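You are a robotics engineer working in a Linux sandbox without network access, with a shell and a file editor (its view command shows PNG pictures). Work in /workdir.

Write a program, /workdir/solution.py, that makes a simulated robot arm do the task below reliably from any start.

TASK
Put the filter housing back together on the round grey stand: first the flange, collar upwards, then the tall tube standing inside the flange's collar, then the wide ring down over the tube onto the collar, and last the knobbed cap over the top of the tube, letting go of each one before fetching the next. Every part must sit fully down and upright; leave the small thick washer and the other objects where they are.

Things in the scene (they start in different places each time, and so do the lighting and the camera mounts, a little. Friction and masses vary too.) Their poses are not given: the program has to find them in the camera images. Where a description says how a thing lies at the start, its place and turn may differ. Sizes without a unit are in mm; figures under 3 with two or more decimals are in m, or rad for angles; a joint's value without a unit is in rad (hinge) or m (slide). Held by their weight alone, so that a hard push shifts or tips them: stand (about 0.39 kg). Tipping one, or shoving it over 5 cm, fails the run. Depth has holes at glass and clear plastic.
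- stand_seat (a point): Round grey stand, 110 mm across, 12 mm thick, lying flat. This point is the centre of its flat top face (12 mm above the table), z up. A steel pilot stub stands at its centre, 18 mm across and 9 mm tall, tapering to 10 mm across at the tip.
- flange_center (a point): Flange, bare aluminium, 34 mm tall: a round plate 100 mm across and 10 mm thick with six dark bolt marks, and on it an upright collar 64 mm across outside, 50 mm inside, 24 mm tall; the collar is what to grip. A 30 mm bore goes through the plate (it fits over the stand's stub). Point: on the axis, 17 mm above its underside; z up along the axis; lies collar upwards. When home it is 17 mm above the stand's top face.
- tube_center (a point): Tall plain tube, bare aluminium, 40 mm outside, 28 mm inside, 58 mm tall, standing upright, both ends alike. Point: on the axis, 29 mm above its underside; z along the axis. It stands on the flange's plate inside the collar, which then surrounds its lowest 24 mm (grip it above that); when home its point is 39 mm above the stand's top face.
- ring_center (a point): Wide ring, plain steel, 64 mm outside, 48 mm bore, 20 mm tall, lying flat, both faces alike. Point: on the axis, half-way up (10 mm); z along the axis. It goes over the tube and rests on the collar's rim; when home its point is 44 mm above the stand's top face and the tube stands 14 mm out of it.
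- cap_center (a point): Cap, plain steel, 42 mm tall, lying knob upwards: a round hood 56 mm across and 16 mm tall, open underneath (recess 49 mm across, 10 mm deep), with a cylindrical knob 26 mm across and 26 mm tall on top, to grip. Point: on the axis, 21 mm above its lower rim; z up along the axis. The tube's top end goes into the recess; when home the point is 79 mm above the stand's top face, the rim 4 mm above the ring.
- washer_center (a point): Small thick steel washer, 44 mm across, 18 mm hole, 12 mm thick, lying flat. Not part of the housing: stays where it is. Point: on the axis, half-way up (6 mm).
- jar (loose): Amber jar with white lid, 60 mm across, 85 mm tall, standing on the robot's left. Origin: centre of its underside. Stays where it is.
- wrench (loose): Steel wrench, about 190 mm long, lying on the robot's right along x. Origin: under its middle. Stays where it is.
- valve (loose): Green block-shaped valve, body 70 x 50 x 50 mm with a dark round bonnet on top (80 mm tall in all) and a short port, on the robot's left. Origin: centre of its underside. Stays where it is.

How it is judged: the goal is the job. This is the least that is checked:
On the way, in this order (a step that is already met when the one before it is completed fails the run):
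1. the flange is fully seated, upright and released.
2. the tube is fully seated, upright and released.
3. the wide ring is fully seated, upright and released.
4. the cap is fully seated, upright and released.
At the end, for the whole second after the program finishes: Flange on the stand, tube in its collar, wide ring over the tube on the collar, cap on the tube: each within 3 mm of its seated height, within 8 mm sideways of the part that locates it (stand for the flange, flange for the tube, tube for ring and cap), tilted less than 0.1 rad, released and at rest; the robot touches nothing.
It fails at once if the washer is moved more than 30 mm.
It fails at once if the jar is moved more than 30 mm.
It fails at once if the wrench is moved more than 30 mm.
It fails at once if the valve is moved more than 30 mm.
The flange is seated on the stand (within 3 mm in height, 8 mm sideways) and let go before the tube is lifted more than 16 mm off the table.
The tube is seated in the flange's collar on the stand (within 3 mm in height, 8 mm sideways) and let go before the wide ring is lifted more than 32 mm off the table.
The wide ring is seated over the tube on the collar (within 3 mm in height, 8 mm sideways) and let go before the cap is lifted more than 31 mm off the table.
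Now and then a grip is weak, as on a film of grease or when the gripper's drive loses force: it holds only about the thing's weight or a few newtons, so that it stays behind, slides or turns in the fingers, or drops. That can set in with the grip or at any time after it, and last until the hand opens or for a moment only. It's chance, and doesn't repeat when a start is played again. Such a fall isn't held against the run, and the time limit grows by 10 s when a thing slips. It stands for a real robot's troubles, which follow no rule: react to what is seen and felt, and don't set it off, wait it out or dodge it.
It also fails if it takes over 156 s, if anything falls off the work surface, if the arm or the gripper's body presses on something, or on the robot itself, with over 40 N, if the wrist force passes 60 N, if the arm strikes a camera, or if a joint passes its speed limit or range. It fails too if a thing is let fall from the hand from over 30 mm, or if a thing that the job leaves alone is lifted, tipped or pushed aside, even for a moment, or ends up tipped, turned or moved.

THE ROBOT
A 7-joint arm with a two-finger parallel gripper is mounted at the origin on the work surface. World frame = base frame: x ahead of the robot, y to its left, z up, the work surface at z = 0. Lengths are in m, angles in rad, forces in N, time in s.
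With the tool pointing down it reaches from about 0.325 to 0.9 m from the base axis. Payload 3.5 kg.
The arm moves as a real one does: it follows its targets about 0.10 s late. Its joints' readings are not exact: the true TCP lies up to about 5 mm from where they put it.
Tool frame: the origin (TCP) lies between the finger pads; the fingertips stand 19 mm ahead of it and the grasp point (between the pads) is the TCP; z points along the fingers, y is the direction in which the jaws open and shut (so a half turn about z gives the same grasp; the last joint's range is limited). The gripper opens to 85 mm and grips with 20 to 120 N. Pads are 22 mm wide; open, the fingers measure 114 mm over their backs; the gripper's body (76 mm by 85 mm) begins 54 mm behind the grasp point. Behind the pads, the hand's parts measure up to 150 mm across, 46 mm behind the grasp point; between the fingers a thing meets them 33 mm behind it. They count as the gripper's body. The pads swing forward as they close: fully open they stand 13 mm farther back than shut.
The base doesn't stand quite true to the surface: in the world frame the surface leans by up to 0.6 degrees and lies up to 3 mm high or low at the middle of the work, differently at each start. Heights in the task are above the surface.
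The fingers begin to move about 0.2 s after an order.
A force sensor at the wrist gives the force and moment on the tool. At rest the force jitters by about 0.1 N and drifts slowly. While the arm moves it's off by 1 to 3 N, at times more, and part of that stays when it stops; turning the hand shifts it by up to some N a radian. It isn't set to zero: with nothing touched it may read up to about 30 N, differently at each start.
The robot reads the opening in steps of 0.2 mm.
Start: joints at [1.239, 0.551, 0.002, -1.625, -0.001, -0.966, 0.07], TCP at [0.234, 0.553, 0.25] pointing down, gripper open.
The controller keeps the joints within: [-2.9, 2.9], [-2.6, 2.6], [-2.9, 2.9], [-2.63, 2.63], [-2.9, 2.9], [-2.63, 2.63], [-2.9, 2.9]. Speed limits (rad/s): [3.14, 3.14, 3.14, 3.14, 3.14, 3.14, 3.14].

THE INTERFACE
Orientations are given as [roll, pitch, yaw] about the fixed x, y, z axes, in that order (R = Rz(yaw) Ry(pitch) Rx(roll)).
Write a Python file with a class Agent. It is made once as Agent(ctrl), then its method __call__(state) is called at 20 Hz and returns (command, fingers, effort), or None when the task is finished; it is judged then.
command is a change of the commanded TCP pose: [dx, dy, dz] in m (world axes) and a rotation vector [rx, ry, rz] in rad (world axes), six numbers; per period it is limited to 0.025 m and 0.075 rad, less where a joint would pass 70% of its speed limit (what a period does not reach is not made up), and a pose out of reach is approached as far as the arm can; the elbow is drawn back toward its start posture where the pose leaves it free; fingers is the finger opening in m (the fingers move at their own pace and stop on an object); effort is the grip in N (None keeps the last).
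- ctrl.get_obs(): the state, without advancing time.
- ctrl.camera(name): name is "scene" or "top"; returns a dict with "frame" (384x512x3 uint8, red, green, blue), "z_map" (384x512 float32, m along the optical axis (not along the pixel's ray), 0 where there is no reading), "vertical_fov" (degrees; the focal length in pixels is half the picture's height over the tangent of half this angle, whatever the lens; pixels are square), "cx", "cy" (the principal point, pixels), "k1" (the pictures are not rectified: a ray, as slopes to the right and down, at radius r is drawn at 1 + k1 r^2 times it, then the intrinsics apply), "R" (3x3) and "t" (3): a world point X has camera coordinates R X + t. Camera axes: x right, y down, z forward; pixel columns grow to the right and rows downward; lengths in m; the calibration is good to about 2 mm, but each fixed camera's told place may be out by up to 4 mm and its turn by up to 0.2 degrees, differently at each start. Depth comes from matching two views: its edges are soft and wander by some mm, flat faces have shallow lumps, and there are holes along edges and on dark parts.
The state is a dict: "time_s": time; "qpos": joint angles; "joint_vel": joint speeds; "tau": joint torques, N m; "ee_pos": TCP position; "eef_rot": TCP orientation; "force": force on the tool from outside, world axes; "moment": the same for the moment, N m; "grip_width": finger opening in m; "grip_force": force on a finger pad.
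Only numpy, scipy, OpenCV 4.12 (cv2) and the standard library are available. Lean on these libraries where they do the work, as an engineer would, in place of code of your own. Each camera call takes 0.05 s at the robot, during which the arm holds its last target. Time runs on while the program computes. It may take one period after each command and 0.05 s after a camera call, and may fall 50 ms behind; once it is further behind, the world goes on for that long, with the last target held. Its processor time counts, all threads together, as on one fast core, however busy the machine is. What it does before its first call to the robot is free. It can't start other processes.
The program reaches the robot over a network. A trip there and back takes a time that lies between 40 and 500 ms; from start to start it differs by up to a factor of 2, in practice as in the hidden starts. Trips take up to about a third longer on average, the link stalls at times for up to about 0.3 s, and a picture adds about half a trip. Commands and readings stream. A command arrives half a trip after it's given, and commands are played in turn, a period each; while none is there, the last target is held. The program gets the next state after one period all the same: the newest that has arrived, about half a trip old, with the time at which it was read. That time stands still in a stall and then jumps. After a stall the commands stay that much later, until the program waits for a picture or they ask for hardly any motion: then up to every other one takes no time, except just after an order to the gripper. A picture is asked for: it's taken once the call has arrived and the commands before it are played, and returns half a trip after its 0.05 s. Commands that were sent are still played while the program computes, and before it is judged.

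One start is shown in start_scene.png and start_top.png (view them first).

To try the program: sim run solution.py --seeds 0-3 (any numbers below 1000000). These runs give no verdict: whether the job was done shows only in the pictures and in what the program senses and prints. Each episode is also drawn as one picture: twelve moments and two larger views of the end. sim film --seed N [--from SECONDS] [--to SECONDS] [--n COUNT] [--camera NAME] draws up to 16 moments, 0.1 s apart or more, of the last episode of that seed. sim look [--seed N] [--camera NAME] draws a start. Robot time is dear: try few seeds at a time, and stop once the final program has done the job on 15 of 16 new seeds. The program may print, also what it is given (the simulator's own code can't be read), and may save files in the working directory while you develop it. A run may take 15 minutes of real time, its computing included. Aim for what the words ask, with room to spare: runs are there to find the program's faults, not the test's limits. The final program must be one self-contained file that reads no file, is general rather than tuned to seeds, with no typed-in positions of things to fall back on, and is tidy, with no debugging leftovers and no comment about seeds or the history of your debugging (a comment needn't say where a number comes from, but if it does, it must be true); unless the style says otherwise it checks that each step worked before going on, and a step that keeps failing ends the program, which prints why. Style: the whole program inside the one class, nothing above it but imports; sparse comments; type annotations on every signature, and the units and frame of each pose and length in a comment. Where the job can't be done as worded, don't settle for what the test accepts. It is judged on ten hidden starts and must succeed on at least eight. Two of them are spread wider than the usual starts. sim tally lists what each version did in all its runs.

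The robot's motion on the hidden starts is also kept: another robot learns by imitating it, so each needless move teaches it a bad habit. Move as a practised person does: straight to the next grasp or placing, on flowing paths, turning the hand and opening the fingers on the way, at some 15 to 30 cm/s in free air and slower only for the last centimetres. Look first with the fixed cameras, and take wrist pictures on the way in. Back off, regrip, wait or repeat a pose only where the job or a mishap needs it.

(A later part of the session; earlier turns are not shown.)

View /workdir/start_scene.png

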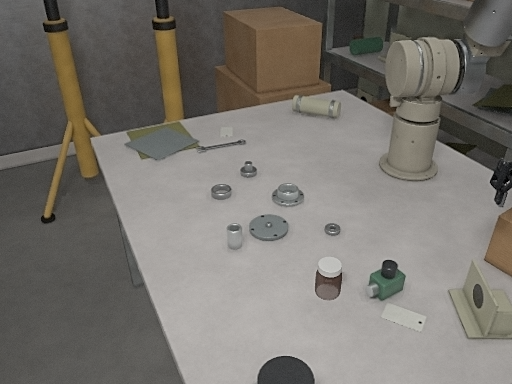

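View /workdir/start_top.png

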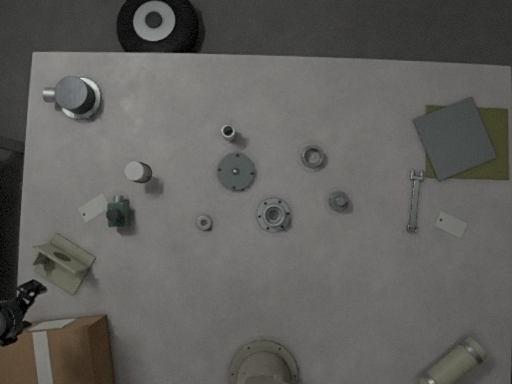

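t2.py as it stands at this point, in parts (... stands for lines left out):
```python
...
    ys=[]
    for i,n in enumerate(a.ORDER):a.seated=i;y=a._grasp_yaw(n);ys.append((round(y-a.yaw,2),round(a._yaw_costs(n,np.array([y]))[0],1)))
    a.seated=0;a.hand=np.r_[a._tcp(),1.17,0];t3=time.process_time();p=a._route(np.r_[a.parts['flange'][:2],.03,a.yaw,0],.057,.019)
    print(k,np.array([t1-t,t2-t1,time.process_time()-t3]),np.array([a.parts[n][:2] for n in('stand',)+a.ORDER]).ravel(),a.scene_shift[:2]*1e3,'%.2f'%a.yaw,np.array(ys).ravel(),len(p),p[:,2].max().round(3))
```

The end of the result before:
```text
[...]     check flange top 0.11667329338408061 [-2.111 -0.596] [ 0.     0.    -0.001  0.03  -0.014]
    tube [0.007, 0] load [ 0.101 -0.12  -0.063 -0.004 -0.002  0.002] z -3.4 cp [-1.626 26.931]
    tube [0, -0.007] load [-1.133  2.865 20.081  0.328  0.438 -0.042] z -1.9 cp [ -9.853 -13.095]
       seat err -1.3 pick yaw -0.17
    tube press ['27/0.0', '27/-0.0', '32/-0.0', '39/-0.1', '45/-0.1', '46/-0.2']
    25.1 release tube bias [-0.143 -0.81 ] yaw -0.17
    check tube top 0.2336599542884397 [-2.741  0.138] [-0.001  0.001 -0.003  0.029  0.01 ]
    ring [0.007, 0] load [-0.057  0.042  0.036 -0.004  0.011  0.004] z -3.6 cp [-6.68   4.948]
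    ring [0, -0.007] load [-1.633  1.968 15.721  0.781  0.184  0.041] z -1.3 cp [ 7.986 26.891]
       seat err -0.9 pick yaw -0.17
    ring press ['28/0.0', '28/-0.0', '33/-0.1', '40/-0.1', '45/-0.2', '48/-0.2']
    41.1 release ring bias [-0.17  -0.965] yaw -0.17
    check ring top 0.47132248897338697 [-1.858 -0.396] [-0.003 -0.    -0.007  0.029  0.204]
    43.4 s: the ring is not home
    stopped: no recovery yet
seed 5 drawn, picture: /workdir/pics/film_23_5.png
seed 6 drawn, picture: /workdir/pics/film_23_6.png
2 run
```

```bash
cd /workdir; cat > pv.py <<'E'
import pickle,sys
from v import *
L,P=pickle.load(open('logs/%s.pkl'%sys.argv[1],'rb'));print([(i,n,t) for i,(n,t,_) in enumerate(P)])
from q import proj
rows=[]
for i in map(int,sys.argv[2].split(',')):
    n,t,c=P[i];s=L[-1]['parts']['stand'][:3]+[0,0,.04]
    u=proj(c,s).astype(int);k=int(sys.argv[3]) if len(sys.argv)>3 else 40;sl=np.s_[max(u[1]-k,0):u[1]+k,max(u[0]-k,0):u[0]+k]
    H=cv2.applyColorMap(np.clip((cloud(c)[...,2]+.01)/.16*255,0,255).astype('u1'),cv2.COLORMAP_TURBO);H[c['z_map']==0]=0
    rows.append(np.vstack([cv2.resize(x[sl],(480,480),interpolation=0) for x in(c['frame'][...,::-1],H)]))
cv2.imwrite('a.png',np.hstack(rows))
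E
python3 pv.py 7182 4,5,7,9
```

View /workdir/a.png

```text
[(0, 'top', 0.0), (1, 'top', 0.0), (2, 'scene', 0.0), (3, 'top', 11.1417), (4, 'top', 27.7833), (5, 'top', 43.4333), (6, 'scene', 44.2917), (7, 'top', 47.9), (8, 'top', 47.9), (9, 'scene', 47.9), (10, 'scene', 47.9)]
```

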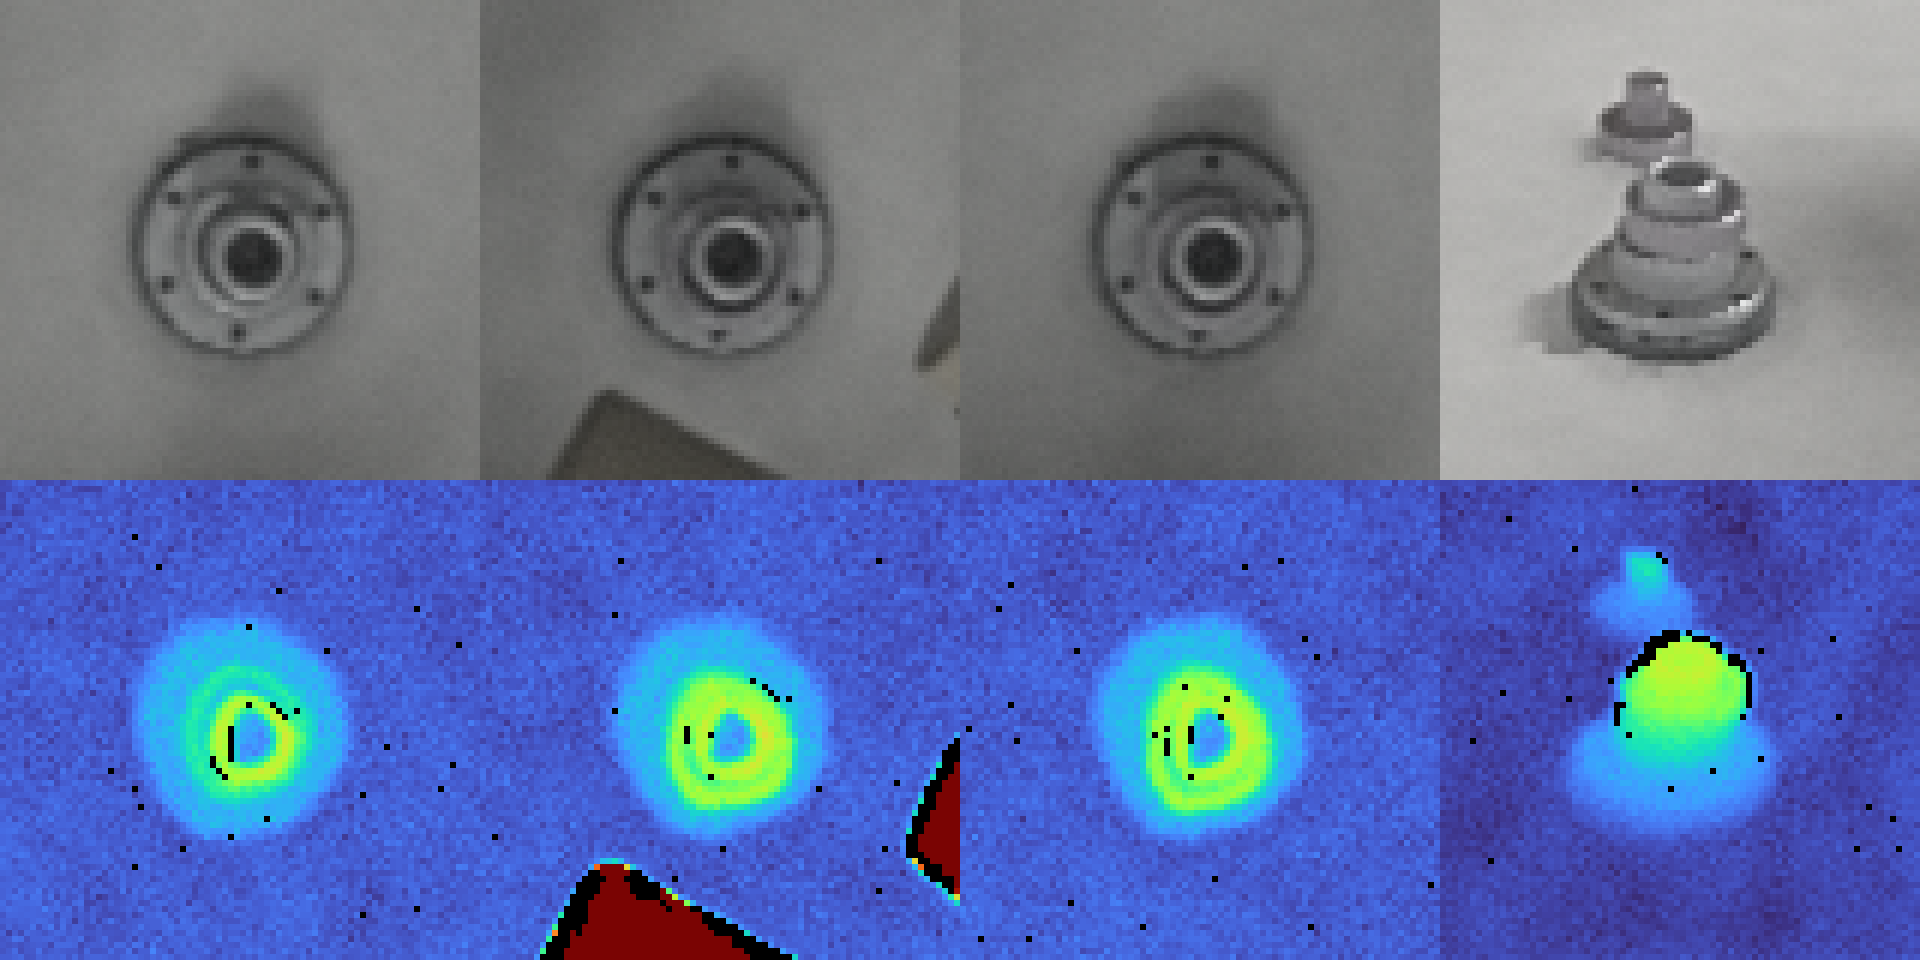

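```bash
cd /workdir; cat > solution.py <<'E'
from collections import deque
from typing import Any, Callable, Generator, NamedTuple

import cv2
import numpy as np
from scipy import ndimage, optimize
from scipy.spatial.transform import Rotation


class Agent:
    """Builds the filter housing on its stand: flange, tube, ring, cap.

    Lengths are in m, angles in rad, forces in N. Unless a comment says otherwise, positions are in
    the table frame: the world frame as the top camera sees it, levelled so that the table is z = 0.
    A hand pose is [x, y, z, yaw, pitch] of the TCP; pitch turns the hand about its jaw axis.
    A part pose is [x, y, z, rx, ry]: the centre of its underside and a horizontal rotation vector.
    """

    class Part(NamedTuple):
        solid: tuple  # stacked rings (inner radius, outer radius, bottom, top), m, part frame
        width: float = 0.0  # diameter that is gripped, m
        opening: float = 0.0  # finger opening on the way in, m
        tips: float = 0.0  # fingertips above the part's underside, m
        side: float = 0.0  # TCP along the axis from the underside when gripped lying down, m
        seat: float = 0.0  # underside above the table when home, m
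        rim: float = 0.0  # underside above the table where a misaligned part is stopped, m
        guide: str = ""  # the part that locates it

    class View(NamedTuple):
        rotation: np.ndarray  # table frame to camera axes
        eye: np.ndarray  # camera position, m, table frame
        lens: np.ndarray  # camera matrix, pixels
        k1: float
        depth: np.ndarray  # m along the optical axis, 0 where there is no reading

    class Mishap(Exception):
        """A part is not where it should be. Arguments: the part's name and what happened to it."""

    class Stuck(Exception):
        """The job cannot go on."""

    Steps = Generator[np.ndarray, None, Any]  # yields one commanded hand pose per period

    PARTS = {
        "stand": Part(((0, 0.055, 0, 0.012), (0, 0.007, 0.012, 0.021))),
        "flange": Part(((0.015, 0.050, 0, 0.010), (0.025, 0.032, 0.010, 0.034)),
                       0.064, 0.085, 0.017, 0.030, 0.012, 0.021, "stand"),
        "tube": Part(((0.014, 0.020, 0, 0.058),), 0.040, 0.068, 0.033, 0.036, 0.022, 0.046, "flange"),
        "ring": Part(((0.024, 0.032, 0, 0.020),), 0.064, 0.085, 0.006, 0.014, 0.046, 0.080, "tube"),
        "cap": Part(((0, 0.028, 0, 0.016), (0, 0.013, 0.016, 0.042)),
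                    0.026, 0.054, 0.023, 0.039, 0.070, 0.080, "tube"),
    }
    ORDER = ("flange", "tube", "ring", "cap")
    DT = 0.05  # s
    GRIP = 25.0  # N
    TOUCH = 4.5  # N
    START = np.array([0.234, 0.553, 0.25])  # the arm's first TCP target, m, world frame
    LEVER = 0.18  # m from the wrist sensor to the TCP, along the fingers
    MARGIN = 0.028  # m of air under the hand and its load on the way
    CELL = 0.003  # height map cell, m
    CORNER = np.array([0.04, -0.66])  # xy of the height map's first cell, m, table frame
    CELLS = (310, 440)
    MIDDLE = np.array([0.5, 0.0, 0.0])  # the table is levelled about this point, m, world frame
    GOOD_FIT, FAIR_FIT, NO_FIT = 0.25, 0.45, 0.75  # misfits, see _fit

    def __init__(self, ctrl: Any) -> None:
        self.ctrl = ctrl
        self.state: dict = {}
        self.levels: dict[str, tuple[np.ndarray, np.ndarray]] = {}  # per camera, see _level
        self.parts: dict[str, np.ndarray] = {}  # part poses
        self.clutter = np.zeros(self.CELLS, np.float32)  # height map of all other things, m
        self.scene_shifts: dict[str, np.ndarray] = {}  # a part in the scene camera less in the top one, m
        self.bias = np.zeros(2)  # where the TCP is seen less where it is commanded, xy, m
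        self.bias_cov = np.eye(2) * 0.003 ** 2  # m^2
        self.placing: tuple[np.ndarray, np.ndarray] | None = None  # last part's xy (m) is [0] @ bias + [1]
        self.hand = np.zeros(5)  # commanded hand pose
        self.last_step = np.zeros(5)  # its change in the last period
        self.yaw = 0.0  # of the hand over the stand
        self.fingers = 0.085  # commanded opening, m
        self.held = ""
        self.seated = 0
        self.grips: list[tuple[float, float]] = []  # pad force (N) and opening (m) since the last grip
        self.wrenches: deque = deque(maxlen=6)  # latest force (N) and moment (N m), world axes
        self.unloaded = np.zeros(6)  # the same just before the last descent
        self.steps = self._job()

    def __call__(self, state: dict) -> tuple[np.ndarray, float, float] | None:
        if state["time_s"] != self.state.get("time_s"):
            self.wrenches.append(np.r_[state["force"], state["moment"]])
            self.grips.append((state["grip_force"], state["grip_width"]))
        self.state = state
        pose = next(self.steps, None)
        if pose is None:
            return None
        shift = self.levels["top"][0] @ (pose[:3] - self.hand[:3])
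        turn = (self._attitude(pose) * self._attitude(self.hand).inv()).as_rotvec()
        self.hand, self.last_step = pose.copy(), pose - self.hand
        return np.r_[shift, turn], self.fingers, self.GRIP

    # ---- the job ----

    def _job(self) -> Steps:
        try:
            self._first_look()
            self.hand = np.r_[self._on_table(self.START), self.state["eef_rot"][2], 0]
            self._choose_yaw()
            tries = dict.fromkeys(self.ORDER, 0)
            while True:
                try:
                    while self.seated < len(self.ORDER):
                        name = self.ORDER[self.seated]
                        tries[name] += 1
                        if tries[name] > 7:
                            raise self.Stuck(f"every try to fit the {name} has failed")
                        yield from self._right(name) if self._tilt(self.parts[name]) > 0.7 else self._mount(name)
                    yield from self._finish()
                    return
                except self.Mishap as mishap:
                    self._say("the {} {}".format(*mishap.args))
                    yield from self._recover(mishap.args[0])
        except self.Stuck as reason:
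            self._say(f"stopped: {reason}")

    def _say(self, news: str) -> None:
        print(f"{self.state['time_s']:.1f} s: {news}")

    def _mount(self, name: str) -> Steps:
        """Fetches a part that stands more or less upright and puts it home."""
        part, pose = self.PARTS[name], self.parts[name]
        axis = self._axes(pose)[:, 2]
        askew = pose[2:].any()
        yaw = self._grasp_yaw(name)
        pads = self._heading(yaw)
        grasp = np.r_[pose[:3] + axis * self._grip_height(part), yaw, np.arctan2(axis[:2] @ pads, axis[2])]
        grasp[:2] -= self.bias
        yield from self._reach(name, grasp)
        yield from self._grip(name)
        # The jaws centre the part between them; along the pads it stays where it stood.
        offset = pose[:3] - [*grasp[:2], self._tcp()[2]]
        hang = -offset @ axis  # TCP above the part's underside, m
        gap = (offset + hang * axis)[:2]
        pose[:2] -= (gap - self.bias) - pads * (pads @ (gap - self.bias))
        carry = np.outer(self._heading(self.yaw), pads)
        target = self.parts[part.guide][:2] - self.bias - carry @ (gap - self.bias)
        outcome = yield from self._insert(name, target, hang, 0.004 if askew else 0.0)
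        if outcome == "home":
            self.placing = (np.eye(2) - carry, self.hand[:2] + carry @ gap)
            self.parts[name] = np.r_[self.placing[0] @ self.bias + self.placing[1], part.seat, 0, 0]
            self.seated += 1
            yield from self._release()
            return
        self._say(f"the {name} {outcome}; setting it down")
        yield from self._brake()
        if askew or np.linalg.norm(self.hand[:2] - grasp[:2]) > 0.1:
            grasp[:2] = self._free_spot(0.085) - self.bias
        grasp[2], grasp[4] = hang, 0
        yield from self._set_down(name, grasp, grasp[:2] + self.bias + pads * (pads @ (gap - self.bias)))
        if outcome != "is held weakly":
            yield from self._survey(name)

    def _reach(self, name: str, grasp: np.ndarray) -> Steps:
        """Brings the open hand to a hand pose around a part."""
        def pace() -> float:
            if self.parts[name][2:].any():
                return self._creep(grasp[2] + 0.02, 0.004)
            return np.sqrt(0.03 ** 2 + 0.5 * abs(self.hand[2] - grasp[2]))

        if (np.abs(grasp - self.hand) < [0.008, 0.008, 0.03, 0.1, 0.1]).all():
            path = self._smooth([self.hand, grasp], 0.06, 5)
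        else:
            path = self._route(grasp, 0.057 + 0.1 * abs(grasp[4]), 0.019)
        if (yield from self._follow(path, pace, 8.0, self.PARTS[name].opening)):
            raise self.Mishap(name, "could not be reached: the fingers met something")

    def _grip(self, name: str) -> Steps:
        width = self.PARTS[name].width
        self.fingers = width - 0.016
        yield self.hand
        self._check_last_part(("top", "scene"))
        for _ in range(40):
            yield self.hand
            force, opening = np.array(self.grips[-4:]).T
            if force[-2:].min() > 0.6 * self.GRIP or (np.ptp(opening) < 0.0005 and opening[-1] < width + 0.004):
                break
        if abs(self.state["grip_width"] - width) > 0.005:
            raise self.Mishap(name, "was not between the fingers")
        self.held, self.grips = name, []

    def _insert(self, name: str, target: np.ndarray, hang: float, doubt: float) -> Steps:
        """Carries the part to TCP position target (xy, m), lowers it and says how that ended.

        hang is the TCP's height above the part's underside and doubt how far that may be off, m.
        """
        part = self.PARTS[name]
        rim, seat = part.rim + hang, part.seat + hang  # TCP heights, m

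        def pace() -> float:
            early = 0.002 + (0.02 if self._grip_changed() else doubt)
            if self._tcp()[2] > rim - 0.003 - doubt:
                return self._creep(rim + early, 0.0032)
            return self._creep(seat + early - 0.001, 0.0022)

        goal = np.r_[target, seat - 0.004 - doubt / 2, self.yaw, 0]
        path = self._route(goal, part.solid[0][1], hang)
        for nudge in (0.004, 0.0035, 0.003, 0.003, 0.0):
            event = yield from self._follow(path, pace, self.TOUCH, mind_grip=True)
            if event == "weak":
                return "is held weakly"
            touched = event or (yield from self._dwell(8, self.TOUCH))
            felt = self._tcp()[2]
            if not touched or felt < max(seat + 0.003, rim - 0.008) + doubt / 2:
                return "home"
            clear = np.r_[goal[:2], max(felt, rim) + 0.002, goal[3:]]
            if felt > rim + 0.004 + doubt or not nudge:
                break
            self._say(f"the {name} caught on the {part.guide}; moving it over")
            yield from self._dwell(4)
            contact = self._contact_point(hang)
            # The tube catches on its outer edge, the other parts on their bore.
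            goal[:2] += (-nudge if name == "tube" else nudge) * contact / np.linalg.norm(contact)
            yield from self._follow(self._smooth([self.hand, clear, np.r_[goal[:2], clear[2:]]], 0.025, 5))
            path = self._smooth([self.hand, goal], 0.08, 5)
        return "does not go home"

    def _release(self) -> Steps:
        width = self.state["grip_width"]
        self.fingers, self.held = min(width + 0.018, 0.085), ""
        eased = self.hand.copy()
        eased[2] = np.clip(self._tcp()[2] - 0.0003, eased[2], eased[2] + 0.005)
        for _ in range(40):
            yield eased
            if self.state["grip_width"] > min(width + 0.002, 0.084):
                return
        raise self.Stuck("the fingers do not open")

    def _finish(self) -> Steps:
        yield from self._rise(self.PARTS["cap"].seat + 0.11)
        self._check_last_part(("scene",))
        self._say("the housing is assembled")

    # ---- putting things right ----

    def _recover(self, name: str) -> Steps:
        """Lets go and finds a part again: at a glance if it stayed behind, else by a survey."""
        self.held, self.placing = "", None
        yield from self._brake()
        self.fingers = max(self.fingers, min(self.state["grip_width"] + 0.018, 0.085), self.PARTS[name].opening)
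        if self.state["grip_force"] > 1 or self._load()[2] > self.TOUCH:
            yield from self._release()
        pose = self.parts[name]
        if not pose[2:].any() and np.linalg.norm(self.hand[:2] - pose[:2]) < 0.12:
            yield from self._rise(self.PARTS[name].solid[-1][3] + 0.065)
            if self._glance(name):
                return
        yield from self._survey(name)

    def _set_down(self, name: str, pose: np.ndarray, place: np.ndarray) -> Steps:
        """Stands the held part on the table at a hand pose, which brings it to place (xy, m)."""
        part = self.PARTS[name]
        goal = pose.copy()
        goal[2] = max(pose[2] - 0.004, self._fingertips(part, pose[4]) + 0.003)
        if (np.abs(goal - self.hand) < [0.02, 0.02, 0.1, 0.1, 0.1]).all():
            path = self._smooth([self.hand, np.r_[goal[:2], self.hand[2], goal[3:]], goal], 0.1, 5)
        else:
            path = self._route(goal, 0.05 + 0.1 * abs(pose[4]), pose[2] + 0.015)
        yield from self._follow(path, lambda: self._creep(pose[2] + 0.015, 0.0035), self.TOUCH)
        self.parts[name] = np.r_[place, 0, 0, 0]
        yield from self._release()

    def _right(self, name: str) -> Steps:
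        """Stands a part up that lies on its side, the hand leaning half one way and then half the other."""
        part = self.PARTS[name]
        things = self._obstacles(name)
        plans = []
        for pose in (self.parts[name], self._other_way_up(name, self.parts[name])):
            axis, tilt = self._axes(pose)[:, 2], self._tilt(pose)
            tcp = pose[:3] + axis * part.side
            tcp[2] = max(tcp[2], self._fingertips(part, tilt / 2) + 0.006)
            sense = 1.0 if axis[:2] @ tcp[:2] > 0 else -1.0
            yaw, pitch = np.arctan2(sense * axis[1], sense * axis[0]), sense * tilt / 2
            cost = self._crowding(things, tcp, part.opening, np.array([yaw]), pitch)[0]
            cost += self._strain(tcp[:2], np.array([yaw]), pitch)[0] + tilt
            if tilt < 2.3:
                plans.append((cost, np.r_[tcp[:2] - self.bias, tcp[2], yaw, pitch], tcp - pose[:3], axis))
        if not plans:
            raise self.Stuck(f"the {name} lies upside down")
        _, grasp, arm, axis = min(plans, key=lambda plan: plan[0])
        self._say(f"the {name} lies on its side; standing it up")
        yield from self._reach(name, grasp)
        yield from self._grip(name)
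        spot, pitch = self._free_spot(0.12), -grasp[4]
        yaws = np.arctan2(spot[1], spot[0]) + np.radians(np.arange(-130, 131, 10.0))
        yaw = yaws[(self._strain(spot, yaws, pitch) + 0.3 * (yaws - grasp[3]) ** 2).argmin()]
        goal = np.r_[spot - self.bias, arm @ axis, yaw, pitch]
        upright = (self._attitude(goal) * self._attitude(grasp).inv()).apply(arm)
        yield from self._set_down(name, goal, spot - upright[:2])
        yield from self._rise(part.solid[-1][3] + 0.065)
        if not self._glance(name):
            yield from self._survey(name)

    def _survey(self, name: str) -> Steps:
        """Swings the arm out of the top camera's way and finds out where a part, and all else, is now."""
        self.placing = None
        places = np.array([self.hand[:2], self.parts["stand"][:2], self.parts[name][:2]])
        bearings = np.arctan2(places[:, 1], places[:, 0])
        sides = np.clip([max(bearings.max() + 0.55, 0.5), min(bearings.min() - 0.8, -0.8)], -1.25, 1.2)
        sides = sorted(sides, key=lambda side: abs(side - bearings[0]))
        for side in (sides[0], 1.2 * np.sign(sides[1]), 1.2 * np.sign(sides[0])):
            spot = 0.43 * self._heading(side)
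            things = self._obstacles()
            height = things[np.linalg.norm(things[:, :2] - spot, axis=1) < 0.1, 2].max(initial=0.1) + 0.07
            goal = np.r_[spot, height, np.clip(self.hand[3], side - 2.3, side + 2.3), 0]
            yield from self._follow(self._route(goal, 0.057 + 0.1 * abs(self.hand[4]), 0.06))
            if self._take_stock(self._look("top", 2), name):
                return
        raise self.Stuck(f"the {name} cannot be found")

    # ---- feeling ----

    def _on_table(self, point: np.ndarray) -> np.ndarray:
        """A point of the arm, m, from the world frame to the table frame."""
        turn, origin = self.levels["top"]
        # Most of the height by which the camera sees the table off z = 0 is the camera's own error.
        return (point - origin * [1, 1, 0.35]) @ turn + self.MIDDLE

    def _tcp(self) -> np.ndarray:
        """The TCP as the joints report it, m."""
        return self._on_table(self.state["ee_pos"])

    def _load(self) -> np.ndarray:
        """Force (N) and moment (N m) of a contact, world axes."""
        return self.wrenches[-1] - self.unloaded

    def _contact_point(self, hang: float) -> np.ndarray:
        """Where the held part touches, xy from the TCP, m; its underside is hang (m) below the TCP."""
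        fx, fy, fz, mx, my, _ = np.mean(list(self.wrenches)[-2:], 0) - self.unloaded
        lever = self.LEVER + hang
        return np.array([-my - lever * fx, mx - lever * fy]) / max(fz, 1.0)

    def _check_hold(self) -> None:
        if self.held and self.state["grip_width"] < self.PARTS[self.held].width - 0.006:
            raise self.Mishap(self.held, "slipped out of the fingers")

    def _grip_weak(self) -> bool:
        return len(self.grips) > 2 and max(force for force, _ in self.grips[-3:]) < 0.5 * self.GRIP

    def _grip_changed(self) -> bool:
        """Whether the pads have felt anything that suggests the part has moved between them."""
        return len(self.grips) > 6 and bool((np.ptp(self.grips[5:], axis=0) > [3.0, 0.0007]).any())

    # ---- moving ----

    @staticmethod
    def _attitude(pose: np.ndarray) -> Rotation:
        """The tool's orientation at a hand pose, world axes."""
        return Rotation.from_euler("xyz", [np.pi, pose[4], pose[3]])

    @staticmethod
    def _heading(yaw: float | np.ndarray) -> np.ndarray:
        return np.array([np.cos(yaw), np.sin(yaw)])

    @staticmethod
    def _fingertips(part: Part, pitch: float = 0.0) -> float:
        """How far they stand below the TCP when shut on a part, m. The pads swing back as they open."""
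        swing = 0.0575 - np.sqrt(0.0575 ** 2 - (part.width / 2 - 0.0055) ** 2)
        return (0.019 - swing) * np.cos(pitch) + 0.011 * abs(np.sin(pitch))

    def _grip_height(self, part: Part) -> float:
        """TCP above the part's underside, m."""
        return part.tips + self._fingertips(part)

    def _creep(self, top: float, lead: float) -> float:
        """Speed of descent, m/s, where contact can come at any TCP height below top (m).

        The arm is stiff and feedback late, so there the command leads the reading by lead (m) at most.
        """
        room = self.hand[2] - (min(self._tcp()[2], top) - lead)
        return min(np.sqrt((lead / 0.3) ** 2 + 0.3 * max(self.hand[2] - top, 0)), max(room, 0) / self.DT)

    def _follow(self, path: np.ndarray, pace: Callable[[], float] | None = None, touch: float = np.inf,
                fingers: float | None = None, mind_grip: bool = False) -> Steps:
        """Plays a path of hand poses; returns "touch" or "weak" if a push or a failing grip ends it early.

        pace (m/s) and touch (N) apply to its last descent; fingers is an opening (m) to take on the way.
        """
        over_goal = np.argmax(np.linalg.norm(path[:, :2] - path[-1, :2], axis=1) < 0.005)
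        over_goal = max(over_goal, np.argmax(path[:, 2] > path[:, 2].max() - 0.002))
        index, at = np.arange(len(path)), 0.0
        for _ in range(500):
            self._check_hold()
            if fingers is not None and (at >= 0.55 * over_goal or fingers > self.fingers and at > 5):
                self.fingers = fingers
            if at < over_goal:
                self.unloaded = np.median(self.wrenches, 0)
                if mind_grip and self._grip_weak():
                    return "weak"
            elif self._load()[2] > touch:
                return "touch"
            if at >= index[-1]:
                return ""
            rate, drop = 1.0, self.hand[2] - np.interp(at + 1, index, path[:, 2])
            if pace and at >= over_goal - 2 and drop > 1e-6:
                rate = min(1.0, min(pace() * self.DT, abs(self.last_step[2]) + 0.001) / drop)
            at += rate
            yield np.array([np.interp(at, index, column) for column in path.T])
        raise self.Stuck("the arm does not follow its commands")

    def _dwell(self, periods: int, touch: float = np.inf) -> Steps:
        """Holds still, and says whether a push of touch (N) cut that short."""
        for _ in range(periods):
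            self._check_hold()
            if self._load()[2] > touch:
                return True
            yield self.hand
        return False

    def _brake(self) -> Steps:
        while np.abs(self.last_step).max() > 0.002:
            yield self.hand + 0.55 * self.last_step

    def _rise(self, height: float) -> Steps:
        """Takes the TCP straight up to a height, m, unless it is there already."""
        if self.hand[2] < height:
            yield from self._follow(self._smooth([self.hand, np.r_[self.hand[:2], height, self.hand[3:]]], 0.18, 7))

    def _smooth(self, corners: list, speed: float | np.ndarray, window: int = 11) -> np.ndarray:
        """One hand pose per period through corners, rounded off; speed in m/s, for all legs or for each."""
        points = np.array(corners)
        legs = np.diff(points, axis=0)
        times = np.maximum(np.linalg.norm(legs[:, :3], axis=1) / speed, np.abs(legs[:, 3:] / [1.0, 0.6]).max(1))
        times = np.r_[0, np.cumsum(times + 1e-6)]
        ticks = np.arange(-window, times[-1] / self.DT + window) * self.DT
        weights = np.hanning(window + 2) / np.hanning(window + 2).sum()
        path = np.array([np.convolve(np.interp(ticks, times, column), weights, "valid") for column in points.T]).T
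        return np.vstack([path[1:-1], points[-1]])

    def _route(self, goal: np.ndarray, radius: float, hang: float) -> np.ndarray:
        """An arch to a hand pose that clears all things by a load of this radius, hang below the TCP (m)."""
        start = self.hand
        span = np.linalg.norm(goal[:2] - start[:2])
        share = np.linspace(0, 1, int(span / 0.015) + 3)
        line = start + np.outer(share, goal - start)
        bow = 4 * share * (1 - share)
        reach = np.linalg.norm(line[:, :2], axis=1)
        too_near = np.max((min(0.36, reach[0], reach[-1]) - reach)[1:-1] / bow[1:-1], initial=0)
        line[:, :2] *= (1 + too_near * bow / reach)[:, None]

        things = self._obstacles(self.held)
        apart = np.linalg.norm(things[None, :, :2] - line[:, None, :2].astype(np.float32), axis=2)
        fingers = max(self.fingers, self.state["grip_width"]) / 2 + 0.015
        layers = ((radius, hang), (fingers, 0.019), (0.075, -0.030))  # radius and depth below the TCP, m
        need = np.max([((apart < wide + 0.012) * things[:, 2]).max(1) + deep for wide, deep in layers], 0)
        need += self.MARGIN
        need[[0, -1]] = np.maximum(need[[0, -1]], [start[2], goal[2]])
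        # A taut string over the heights needed, with a slight arch.
        hull, i = need.copy(), 0
        while i < len(need) - 1:
            j = i + 1 + np.argmax((need[i + 1:] - need[i]) / np.arange(1, len(need) - i))
            hull[i:j + 1] = np.linspace(need[i], need[j], j - i + 1)
            i = j
        line[:, 2] = np.maximum(hull, hull[0] + share * (hull[-1] - hull[0]) + bow * min(0.02, 0.1 * span))
        cruise = min(0.28, 0.14 + 0.7 * span)
        return self._smooth([start, *line, goal], np.r_[0.17, np.full(len(line) - 1, cruise), 0.14])

    # ---- planning ----

    def _outline(self, name: str, pose: np.ndarray) -> np.ndarray:
        """Points on the outer edges of a part at a part pose, m."""
        circle = self._heading(np.linspace(0, 2 * np.pi, 48, endpoint=False)).T
        edges = [np.c_[outer * circle, np.full(48, z)] for _, outer, *ends in self.PARTS[name].solid for z in ends]
        return pose[:3] + np.vstack(edges) @ self._axes(pose).T

    def _obstacles(self, *leave_out: str) -> np.ndarray:
        """Points on top of everything on the table but the parts named, m."""
        cells = np.argwhere(self.clutter > 0.004)
        points = [np.c_[self.CORNER + cells * self.CELL, self.clutter[tuple(cells.T)]]]
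        points += [self._outline(name, pose) for name, pose in self.parts.items() if name not in leave_out]
        return np.vstack(points).astype(np.float32)

    def _crowding(self, things: np.ndarray, tcp: np.ndarray, opening: float, yaws: np.ndarray,
                  pitch: float = 0.0) -> np.ndarray:
        """Cost, for each yaw, of things (points, m) near the hand with its TCP at tcp and this opening (m)."""
        near = things[np.linalg.norm(things[:, :2] - tcp[:2], axis=1) < 0.11 + 0.1 * abs(pitch)] - tcp
        along = near[:, :2] @ self._heading(yaws)
        across = np.abs(near[:, :2] @ self._heading(yaws + np.pi / 2))
        room = np.full(len(yaws), 0.016)
        # Pads, links, knuckles, body: half sizes along the pads and the jaws, distance behind the TCP, m.
        slices = ((0.012, opening / 2 + 0.015, -0.015), (0.018, opening / 2 + 0.022, 0.010),
                  (0.020, opening / 4 + 0.054, 0.032), (0.038, 0.043, 0.054), (0.040, 0.043, 0.100))
        for half_along, half_across, behind in slices:
            high = near[:, 2] > behind * np.cos(pitch) - half_along * abs(np.sin(pitch)) - 0.006
            a = np.abs(along[high] - behind * np.sin(pitch)) - half_along
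            b = across[high] - half_across
            gaps = np.hypot(np.maximum(a, 0), np.maximum(b, 0)) + np.minimum(np.maximum(a, b), 0)
            room = np.minimum(room, gaps.min(0, initial=1))
        return ((0.016 - room) / 0.006) ** 2

    def _strain(self, tcp: np.ndarray, yaws: np.ndarray, pitch: float) -> np.ndarray:
        """Cost, for each yaw, of a leaning hand at tcp (xy, m) taking the wrist too far in or out."""
        wrist = tcp + 0.37 * np.sin(pitch) * self._heading(yaws).T
        return ((np.linalg.norm(wrist, axis=1) - 0.65) / 0.15) ** 4

    def _yaw_costs(self, name: str, yaws: np.ndarray) -> np.ndarray:
        """Cost of gripping a part where it stands, for each yaw."""
        part, pose = self.PARTS[name], self.parts[name]
        axis = self._axes(pose)[:, 2]
        things = self._obstacles(*self.ORDER[self.seated:self.ORDER.index(name) + 1])
        cost = self._crowding(things, pose[:3] + axis * self._grip_height(part), part.opening, yaws)
        cost += 20 * (axis[:2] @ self._heading(yaws + np.pi / 2)) ** 2
        return cost + 100 * (np.abs(yaws - np.arctan2(pose[1], pose[0])) > 2.5)

    def _choose_yaw(self) -> None:
        """One yaw for all placings, as near as can be to that of the grasps, so that errors cancel."""
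        yaws = np.radians(np.arange(-110, 111, 5.0))
        stand, flange = self.parts["stand"], self.PARTS["flange"]
        tcp = stand[:3] + [0, 0, flange.seat + self._grip_height(flange)]
        cost = self._crowding(self._obstacles("stand", "flange"), tcp, 0.085, yaws) + 0.05 * (yaws - 0.3) ** 2
        cost += 100 * (np.abs(yaws - np.arctan2(stand[1], stand[0])) > 2.5)
        for name in self.ORDER:
            cost += (self._yaw_costs(name, yaws) + (yaws[:, None] - yaws) ** 2).min(1)
        self.yaw = yaws[cost.argmin()]

    def _grasp_yaw(self, name: str) -> float:
        yaws = self.yaw + np.radians(np.arange(-120, 121, 5.0))
        return yaws[(self._yaw_costs(name, yaws) + (yaws - self.yaw) ** 2).argmin()]

    def _free_spot(self, radius: float) -> np.ndarray:
        """The nearest patch of open table of this radius (m) in easy reach, xy, m."""
        free = np.ones(self.CELLS, np.uint8)
        cells = np.round((self._obstacles(self.held)[:, :2] - self.CORNER) / self.CELL).astype(int)
        free[tuple(np.clip(cells, 0, np.array(self.CELLS) - 1).T)] = 0
        room = cv2.distanceTransform(free, cv2.DIST_L2, 5).ravel() * self.CELL
        spots = self.CORNER + np.indices(self.CELLS).reshape(2, -1).T * self.CELL
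        cost = np.linalg.norm(spots - self.hand[:2], axis=1) + 10 * np.maximum(radius - room, 0)
        cost += 10 * np.maximum(np.abs(np.linalg.norm(spots, axis=1) - 0.56) - 0.12, 0)
        return spots[cost.argmin()]

    # ---- finding the parts ----

    def _first_look(self) -> None:
        view = self._look("top", 2)
        heights = self._height_map(view, 0.22)
        for name in ("cap", "flange", "stand", "ring", "tube"):
            pose, misfit = self._best_fit(view, name, self._matches(heights, name), (0, 1))
            if misfit > self.FAIR_FIT:
                raise self.Stuck(f"the {name} is not to be seen")
            self.parts[name] = pose
            heights[self._footprint(view, name) > 0] = 0
        self.clutter = cv2.medianBlur(heights, 3)
        scene = self._look("scene")
        fits = {name: self._fit(scene, name, pose) for name, pose in self.parts.items()}
        shifts = {name: pose - self.parts[name] for name, (pose, misfit) in fits.items() if misfit < self.GOOD_FIT}
        usual = np.median(list(shifts.values()) or [np.zeros(5)], 0)
        self.scene_shifts = {name: (shifts.get(name, usual) + usual)[:3] / 2 for name in self.parts}

    def _check_last_part(self, cameras: tuple[str, ...]) -> None:
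        """Looks whether the part put on last is home, and learns from its place how the arm is off."""
        if self.placing is None:
            return
        name = self.ORDER[self.seated - 1]
        (gain, offset), self.placing = self.placing, None
        for camera in cameras:
            view = self._look(camera, near="stand")
            pose, misfit = self._fit(view, name, self.parts[name])
            if np.isnan(misfit):
                continue
            if not self._is_home(view, name, pose):
                raise self.Mishap(name, "is not home")
            noise, weight = (0.0013, 0.55) if camera == "top" else (0.0025, 0.15)
            spread = gain @ self.bias_cov @ gain.T + noise ** 2 * np.eye(2)
            trust = self.bias_cov @ gain.T @ np.linalg.inv(spread)
            self.bias = self.bias + trust @ (pose[:2] - offset - gain @ self.bias)
            self.bias_cov = (np.eye(2) - trust @ gain) @ self.bias_cov
            self.parts[name][:2] = weight * pose[:2] + (1 - weight) * (offset + gain @ self.bias)
            return

    def _is_home(self, view: View, name: str, pose: np.ndarray) -> bool:
        """Whether a part is seen at its seated height near this part pose."""
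        part = self.PARTS[name]
        seen, misfit = self._fit(view, name, np.r_[pose[:2], part.seat, 0, 0], (0, 1, 2))
        aside = np.linalg.norm(seen[:2] - self.parts[part.guide][:2])
        return misfit < self.NO_FIT and -0.009 < seen[2] - part.seat < 0.0045 and aside < 0.012

    def _glance(self, name: str) -> bool:
        """Whether the scene camera sees a part standing about where it was left."""
        view = self._look("scene", near=name)
        pose, misfit = self._fit(view, name, self.parts[name])
        if not misfit < self.GOOD_FIT:
            return False
        if np.linalg.norm(pose - self.parts[name]) > 0.003:
            self.parts[name] = pose
        return True

    def _take_stock(self, view: View, lost: str) -> bool:
        """Finds a lost part and any that it has knocked; False if the view does not show them."""
        heights = self._height_map(view, 0.135)
        if not self._search(view, heights, lost):
            return False
        self.seated = min(self.seated, self.ORDER.index(lost))
        first = self.PARTS[self.ORDER[self.seated]].guide
        for name in (first, *self.ORDER[self.seated:]):
            pose, misfit = self._fit(view, name, self.parts[name])
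            if misfit < self.FAIR_FIT:
                self.parts[name] = pose
            elif misfit > self.NO_FIT and name not in ("stand", lost) and not self._search(view, heights, name):
                return False
        self.seated = 0
        while self.seated < len(self.ORDER) and self._at_seat(self.ORDER[self.seated]):
            self.seated += 1
        return True

    def _at_seat(self, name: str) -> bool:
        return np.array_equal(self.parts[name][2:], [self.PARTS[name].seat, 0, 0])

    def _search(self, view: View, heights: np.ndarray, name: str) -> bool:
        """Looks for a part, lying any way, among what is new in a height map (m)."""
        part = self.PARTS[name]
        known = np.max([self._footprint(view, other) for other in self.parts if other != name], 0)
        known = np.maximum(known, cv2.dilate(self.clutter, np.ones((3, 3))))
        excess = cv2.medianBlur(heights - known, 3)
        blobs, count = ndimage.label(ndimage.binary_closing(excess > 0.006, iterations=3))
        volumes = ndimage.sum_labels(np.maximum(excess, 0), blobs, np.arange(1, count + 1)) * self.CELL ** 2
        home = np.r_[self.parts[part.guide][:2], part.seat, 0, 0]
        fits = [self._fit(view, name, home)] if self._is_home(view, name, home) else []
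        for blob in np.argsort(-volumes)[:3]:
            if volumes[blob] > 4e-6 and min((misfit for _, misfit in fits), default=1) > self.GOOD_FIT:
                inside = blobs == blob + 1
                centre = self.CORNER + np.argwhere(inside).mean(0) * self.CELL
                guesses = self._postures(name, centre, np.percentile(heights[inside], 92))
                pose, _ = self._best_fit(view, name, guesses, (0, 1, 2, 3, 4))
                fits.append(self._best_fit(view, name, [pose], (0, 1, 2, 3, 4)))
        pose, misfit = min(fits, key=lambda fit: fit[1], default=(home, np.inf))
        if not misfit < (self.FAIR_FIT + self.NO_FIT) / 2:
            return False
        pose = min(pose, self._other_way_up(name, pose), key=self._tilt)
        if self._tilt(pose) < 0.13 and pose[2] < 0.0045:
            pose = self._fit(view, name, np.r_[pose[:2], 0, 0, 0])[0]
        elif self._tilt(pose) < 0.25 and np.linalg.norm(pose[:3] - home[:3]) < 0.012 \
                and self._is_home(view, name, pose):
            pose = self._fit(view, name, home)[0]
        self.parts[name] = pose
        return True

    def _postures(self, name: str, centre: np.ndarray, top: float) -> Generator[np.ndarray, None, None]:
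        """Part poses, upright first, with the part's middle over centre (xy, m) and its top this high (m)."""
        for tilt, turns in ((0, 1), (np.pi / 2, 8), (0.35, 4), (2.1, 8), (0.9, 6), (3.1, 1)):
            for turn in np.linspace(0, 2 * np.pi, turns, endpoint=False):
                pose = np.r_[0, 0, 0, tilt * self._heading(turn)]
                outline = self._outline(name, pose)
                low, high = outline.min(0), outline.max(0)
                pose[:3] = *(centre - (low + high)[:2] / 2), max(top - high[2], -low[2])
                yield pose

    def _matches(self, heights: np.ndarray, name: str) -> Generator[np.ndarray, None, None]:
        """Part poses within reach at which the upright part matches a height map (m), best first."""
        solid = self.PARTS[name].solid
        half = int(solid[0][1] / self.CELL) + 4
        radius = np.hypot(*(np.mgrid[-3 * half - 1:3 * half + 2, -3 * half - 1:3 * half + 2] * self.CELL / 3))
        fine = np.max([top * ((radius >= inner - 0.001) & (radius < outer + 0.001))
                       for inner, outer, _, top in solid], 0)
        model = cv2.GaussianBlur(fine, (0, 0), 2.5)[1::3, 1::3].astype(np.float32)
        mask = (radius[1::3, 1::3] < solid[0][1] + 0.008).astype(np.float32)
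        misfit = cv2.matchTemplate(heights, model, cv2.TM_SQDIFF, mask=mask)
        misfit /= cv2.matchTemplate(heights * heights, mask, cv2.TM_CCORR) + (model * model * mask).sum()
        places = self.CORNER + (np.dstack(np.indices(misfit.shape)) + half) * self.CELL
        misfit[np.abs(np.linalg.norm(places, axis=2) - 0.6) > 0.32] = np.inf
        for _ in range(6):
            place = places[np.unravel_index(misfit.argmin(), misfit.shape)]
            yield np.r_[place, 0, 0, 0]
            misfit[np.linalg.norm(places - place, axis=2) < 0.025] = np.inf

    # ---- depth pictures ----

    def _look(self, camera: str, frames: int = 1, near: str = "") -> View:
        """The mean of some depth pictures; the scene camera's is aligned with the top one at part near."""
        shots = [self.ctrl.camera(camera) for _ in range(frames)]
        cam = shots[0]
        depths = np.array([shot["z_map"] for shot in shots])
        depth = depths.sum(0) / np.maximum((depths > 0).sum(0), 1)
        focal = depth.shape[0] / 2 / np.tan(np.radians(cam["vertical_fov"]) / 2)
        lens = np.array([[focal, 0, cam["cx"]], [0, focal, cam["cy"]], [0, 0, 1]])
        view = self.View(cam["R"], -cam["R"].T @ cam["t"], lens, cam["k1"], depth)
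        if camera not in self.levels:
            self.levels[camera] = self._level(self._cloud(view, 4).reshape(-1, 3))
        turn, origin = self.levels[camera]
        eye = (view.eye - origin) @ turn + self.MIDDLE
        if camera == "scene" and near:
            eye -= self.scene_shifts[near]
        return view._replace(rotation=view.rotation @ turn, eye=eye)

    def _level(self, points: np.ndarray) -> tuple[np.ndarray, np.ndarray]:
        """The table's tilt and its point at MIDDLE (m), from points in m; all in the world frame."""
        near = points - self.MIDDLE
        near = near[(np.abs(near) < [0.28, 0.45, 0.02]).all(1)]
        basis = np.c_[near[:, :2], np.ones(len(near))]
        flat = np.ones(len(near), bool)
        for band in (0.008, 0.005, 0.005, 0.005):
            plane = np.linalg.lstsq(basis[flat], near[flat, 2], rcond=None)[0]
            flat = np.abs(near[:, 2] - basis @ plane) < band
        return Rotation.from_rotvec([plane[1], -plane[0], 0]).as_matrix(), self.MIDDLE + [0, 0, plane[2]]

    @staticmethod
    def _rays(view: View, rows: np.ndarray, columns: np.ndarray) -> np.ndarray:
        """Ray of each pixel of a grid, in m per m of depth, in the view's frame."""
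        pixels = np.stack(np.meshgrid(columns, rows), -1).astype(np.float32)
        slopes = cv2.undistortPoints(pixels.reshape(-1, 1, 2), view.lens, np.array([view.k1, 0, 0, 0]))
        return np.dstack([slopes.reshape(pixels.shape), np.ones(pixels.shape[:2])]) @ view.rotation

    def _cloud(self, view: View, stride: int) -> np.ndarray:
        """The point at each pixel, m, in the view's frame; the camera's own place where there is none."""
        rows, columns = (np.arange(0, n, stride) for n in view.depth.shape)
        return view.eye + self._rays(view, rows, columns) * view.depth[::stride, ::stride, None]

    def _height_map(self, view: View, ceiling: float) -> np.ndarray:
        """Height, m, of the highest point in each cell. What passes ceiling (m) is taken to be the arm."""
        points = self._cloud(view, 1)
        read = view.depth > 0
        points = points[read & ~ndimage.binary_dilation(read & (points[..., 2] > ceiling), iterations=4)]
        cells = np.round((points[:, :2] - self.CORNER) / self.CELL).astype(int)
        keep = (cells >= 0).all(1) & (cells < self.CELLS).all(1)
        heights = np.full(self.CELLS, -1, np.float32)
        np.maximum.at(heights, tuple(cells[keep].T), points[keep, 2].astype(np.float32))
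        seen = (heights > -0.02).astype(np.float32)
        filled = cv2.blur(heights * seen, (3, 3)) / np.maximum(cv2.blur(seen, (3, 3)), 0.01)
        return np.where(seen > 0, heights, filled)

    def _footprint(self, view: View, name: str) -> np.ndarray:
        """A height map (m) that covers a part and the smear which it casts away from the camera."""
        heights = np.zeros(self.CELLS, np.float32)
        for edge in np.split(self._outline(name, self.parts[name]), len(self.PARTS[name].solid)):
            smear = edge[:, :2] + (edge[:, :2] - view.eye[:2]) * edge[:, 2:] / view.eye[2]
            cells = np.round((np.vstack([edge[:, :2], smear]) - self.CORNER) / self.CELL).astype(np.int32)
            cv2.fillConvexPoly(heights, cv2.convexHull(cells[:, ::-1].copy()), float(edge[:, 2].max()))
        return cv2.dilate(heights, cv2.getStructuringElement(cv2.MORPH_ELLIPSE, (5, 5)))

    @staticmethod
    def _axes(pose: np.ndarray) -> np.ndarray:
        """Rotation from the part frame to the table frame, for a part pose."""
        return cv2.Rodrigues(np.array([pose[3], pose[4], 0.0]))[0]

    def _tilt(self, pose: np.ndarray) -> float:
        return float(np.arccos(np.clip(self._axes(pose)[2, 2], -1, 1)))

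    def _other_way_up(self, name: str, pose: np.ndarray) -> np.ndarray:
        """The part pose counted from the other end, if both ends are alike."""
        solid, angle = self.PARTS[name].solid, np.linalg.norm(pose[3:])
        if len(solid) > 1 or angle == 0:
            return pose
        return np.r_[pose[:3] + self._axes(pose)[:, 2] * solid[0][3], pose[3:] * (1 - np.pi / angle)]

    def _render(self, eye: np.ndarray, rays: np.ndarray, name: str, pose: np.ndarray) -> np.ndarray:
        """Height, m, at which each ray from eye (m) meets a part at a part pose; 0 for a miss."""
        axes = self._axes(pose)
        origin = ((eye - pose[:3]) @ axes).astype(np.float32)
        dx, dy, dz = np.moveaxis(rays @ axes.astype(np.float32), -1, 0)
        speed2 = dx * dx + dy * dy + 1e-12
        nearest = -(origin[0] * dx + origin[1] * dy) / speed2
        miss2 = (origin[0] * dy - origin[1] * dx) ** 2 / speed2
        height = np.zeros_like(dx)
        for inner, outer, bottom, top in self.PARTS[name].solid:
            wall, bore = (np.sqrt(np.maximum(r * r - miss2, 0) / speed2) for r in (outer, inner))
            low, high = ((z - origin[2]) / (dz + 1e-12) for z in (bottom, top))
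            enter = np.maximum(nearest - wall, np.minimum(low, high))
            enter = np.where(np.abs(enter - nearest) < bore, nearest + bore, enter)
            hit = enter < np.minimum(nearest + wall, np.maximum(low, high))
            height = np.maximum(height, hit * (float(eye[2]) + enter * rays[..., 2]))
        return height

    def _best_fit(self, view: View, name: str, guesses: Any, free: tuple[int, ...]) -> tuple[np.ndarray, float]:
        """The best fit from a series of part poses, which is cut short by a very good one."""
        best = (np.zeros(5), np.inf)
        for guess in guesses:
            fit = self._fit(view, name, guess, free)
            if fit[1] < best[1]:
                best = fit
            if best[1] < 0.7 * self.GOOD_FIT:
                break
        return best

    def _fit(self, view: View, name: str, pose: np.ndarray,
             free: tuple[int, ...] = (0, 1)) -> tuple[np.ndarray, float]:
        """Refines the free entries of a part pose against the depth picture, the other parts given.

        Also returns the misfit, as a share of what it would be without the part; nan if it is hidden.
        """
        solid = self.PARTS[name].solid
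        tall = solid[-1][3]
        centre = view.rotation @ (pose[:3] + self._axes(pose)[:, 2] * tall / 2 - view.eye)
        pixel = cv2.projectPoints(centre[None], np.zeros(3), np.zeros(3), view.lens,
                                  np.array([view.k1, 0, 0, 0]))[0].ravel().round().astype(int)
        half = int((np.hypot(solid[0][1], tall / 2) + 0.018) * view.lens[0, 0] / centre[2])
        columns, rows = (np.arange(p - half, p + half + 1) for p in pixel)
        depth = view.depth.take(rows, 0, mode="clip").take(columns, 1, mode="clip")
        rays = self._rays(view, rows, columns).astype(np.float32)
        measured = view.eye[2] + rays[..., 2] * depth
        fine = cv2.resize(rays, None, fx=2, fy=2)
        behind = np.zeros(fine.shape[:2], np.float32)
        for other, place in self.parts.items():
            if other != name and np.linalg.norm(place[:2] - pose[:2]) < 0.2:
                behind = np.maximum(behind, self._render(view.eye, fine, other, place))

        def soften(heights: np.ndarray) -> np.ndarray:
            return cv2.GaussianBlur(cv2.resize(heights, depth.shape, interpolation=cv2.INTER_AREA), (0, 0), 0.9)

        def picture(place: np.ndarray) -> np.ndarray:
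            return soften(np.maximum(behind, self._render(view.eye, fine, name, place)))

        def moved(step: np.ndarray) -> np.ndarray:
            place = pose.copy()
            place[list(free)] += step * np.array([0.001, 0.001, 0.001, 0.04, 0.04])[list(free)]
            return place

        without, start = soften(behind), picture(pose)
        shape = start - without > 0.002
        hidden = ndimage.binary_dilation((depth > 0) & (measured > start.max() + 0.045), iterations=3)
        usable = (depth > 0) & ~hidden
        if (shape & usable).sum() <= 0.75 * shape.sum():
            return pose, np.nan
        around = ndimage.binary_dilation(shape, iterations=3) & usable
        measured = measured - np.clip(np.median((measured - start)[usable]), -0.006, 0.006)

        def residual(step: np.ndarray) -> np.ndarray:
            return (picture(moved(step)) - measured)[around] * 1000

        best = optimize.least_squares(
            residual, np.zeros(len(free)), lambda step: optimize.approx_fprime(step, residual, 0.8),
            loss="soft_l1", f_scale=4, xtol=0.02, ftol=0.002, max_nfev=12, x_scale=4)
        left, total = (np.minimum(np.abs(r), 20) ** 2 for r in (best.fun, (without - measured)[around] * 1000))
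        return moved(best.x), float(left.sum() / total.sum())
E
python3 - <<'E'
s=open('/workdir/dev_tail.py').read()
s=s[:s.index("    def _insert")]+'''    def _insert(s,name,target,hang,doubt):
        y=s.hand[3]
        r=yield from super()._insert(name,target,hang,doubt)
        print('   ',r,'seat err %.1f'%((s._tcp()[2]-hang-s.PARTS[name].seat)*1e3),'pick yaw %.2f'%y,'grip ptp',np.ptp(s.grips[5:] or [[0,0]],axis=0)*[1,1e3])
        return r
    def _is_home(s,view,name,pose):
        r=super()._is_home(view,name,pose);p,m=s._fit(view,name,np.r_[pose[:2],s.PARTS[name].seat,0,0],(0,1,2))
        print('    home?',name,'top' if view.eye[2]>1 else 'scene',r,'%.2f'%m,np.round((p-s.parts[name])[:3]*1e3,1));return r
    def _search(s,view,h,name):
        r=super()._search(view,h,name);print('    search',name,r,s.parts[name],s._fit(view,name,s.parts[name])[1]);return r
    def _glance(s,name):
        p=s.parts[name].copy();r=super()._glance(name);print('    glance',name,r,(s.parts[name]-p)*1e3);return r
'''
open('/workdir/dev_tail.py','w').write(s)
E
OMP_NUM_THREADS=1 OPENBLAS_NUM_THREADS=1 python3 t2.py 2>&1 | cut -c1-150 | tail -5; sed -i 's/a.scene_shift\[:2\]/a.scene_shifts["stand"][:2]/' t2.py; OMP_NUM_THREADS=1 OPENBLAS_NUM_THREADS=1 python3 t2.py
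```

```text
Traceback (most recent call last):
  File "/workdir/t2.py", line 8, in <module>
    print(k,np.array([t1-t,t2-t1,time.process_time()-t3]),np.array([a.parts[n][:2] for n in('stand',)+a.ORDER]).ravel(),a.scene_shift[:2]*1e3,'%.2f'%a
                                                                                                                        ^^^^^^^^^^^^^
AttributeError: 'Agent' object has no attribute 'scene_shift'. Did you mean: 'scene_shifts'?
0 [0.16 0.01 0.02] [ 0.48 -0.2   0.51  0.22  0.67  0.13  0.56  0.05  0.64 -0.18] [-4.23  5.27] 0.26 [0. 0. 0. 0. 0. 0. 0. 0.] 50 0.242
1 [0.15 0.01 0.01] [ 0.42  0.24  0.56  0.31  0.69 -0.15  0.55 -0.24  0.67  0.1 ] [ 6.74 -4.54] 0.26 [0. 0. 0. 0. 0. 0. 0. 0.] 48 0.246
2 [0.16 0.01 0.02] [ 0.45 -0.04  0.63 -0.08  0.53 -0.22  0.57  0.14  0.37  0.29] [ 0.95 -1.49] 0.26 [0. 0. 0. 0. 0. 0. 0. 0.] 71 0.252
3 [0.17 0.   0.02] [ 0.6  -0.1   0.58  0.18  0.4  -0.3   0.68 -0.19  0.49  0.09] [-8.08  1.74] 0.26 [0. 0. 0. 0. 0. 0. 0. 0.] 56 0.247
4 [0.17 0.01 0.02] [ 0.46 -0.08  0.67  0.05  0.65  0.28  0.45  0.23  0.39 -0.25] [ 4.55 -0.79] -0.17 [0. 0. 0. 0. 0. 0. 0. 0.] 66 0.245
5 [0.16 0.01 0.01] [ 0.59 -0.29  0.43  0.26  0.43 -0.21  0.58 -0.02  0.59  0.2 ] [7.83 4.98] 0.26 [0. 0. 0. 0. 0. 0. 0. 0.] 45 0.248
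6 [0.17 0.   0.01] [ 0.37  0.27  0.52  0.35  0.47 -0.28  0.68 -0.01  0.55 -0.01] [ 1.33 -2.12] 0.26 [0. 0. 0. 0. 0. 0. 0. 0.] 45 0.245
7 [0.16 0.   0.02] [ 0.65 -0.21  0.42  0.04  0.52  0.21  0.44 -0.26  0.71 -0.07] [-2.57  2.14] 0.26 [0. 0. 0. 0. 0. 0. 0. 0.] 58 0.249
8 [0.17 0.   0.01] [ 0.45 -0.07  0.42  0.19  0.65  0.05  0.53  0.16  0.47 -0.32] [ 2.28 -2.25] 0.26 [0. 0. 0. 0. 0. 0. 0. 0.] 48 0.247
9 [0.16 0.01 0.02] [ 0.52 -0.22  0.5  -0.07  0.56  0.29  0.48  0.27  0.67 -0.03] [-3.41  3.06] 0.44 [0. 0. 0. 0. 0. 0. 0. 0.] 67 0.251
10 [0.2  0.   0.02] [ 0.58  0.19  0.54 -0.26  0.41 -0.18  0.59  0.05  0.59 -0.07] [3.01 8.39] 0.26 [0. 0. 0. 0. 0. 0. 0. 0.] 80 0.237
11 [0.15 0.   0.02] [ 0.32  0.32  0.48 -0.11  0.57 -0.18  0.37 -0.32  0.6  -0.1 ] [ 3.31 -2.56] 0.26 [0. 0. 0. 0. 0. 0. 0. 0.] 69 0.253
12 [0.2  0.   0.02] [ 0.49  0.06  0.65  0.04  0.53 -0.09  0.6  -0.25  0.55  0.2 ] [2.38 0.49] 0.26 [0. 0. 0. 0. 0. 0. 0. 0.] 66 0.255
13 [0.15 0.   0.01] [ 0.59 -0.02  0.55  0.33  0.55 -0.18  0.43 -0.09  0.64  0.18] [-3.81  0.8 ] 0.00 [0. 0. 0. 0. 0. 0. 0. 0.] 47 0.246
14 [0.16 0.   0.02] [ 0.54  0.17  0.54 -0.17  0.56 -0.02  0.67  0.24  0.63  0.11] [ 0.55 -1.17] 0.26 [0. 0. 0. 0. 0. 0. 0. 0.] 74 0.245
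15 [0.15 0.   0.01] [ 0.56 -0.25  0.54  0.17  0.53  0.06  0.65  0.13  0.56 -0.09] [ 2.21 -4.07] 0.52 [0. 0. 0. 0. 0. 0. 0. 0.] 54 0.253
```

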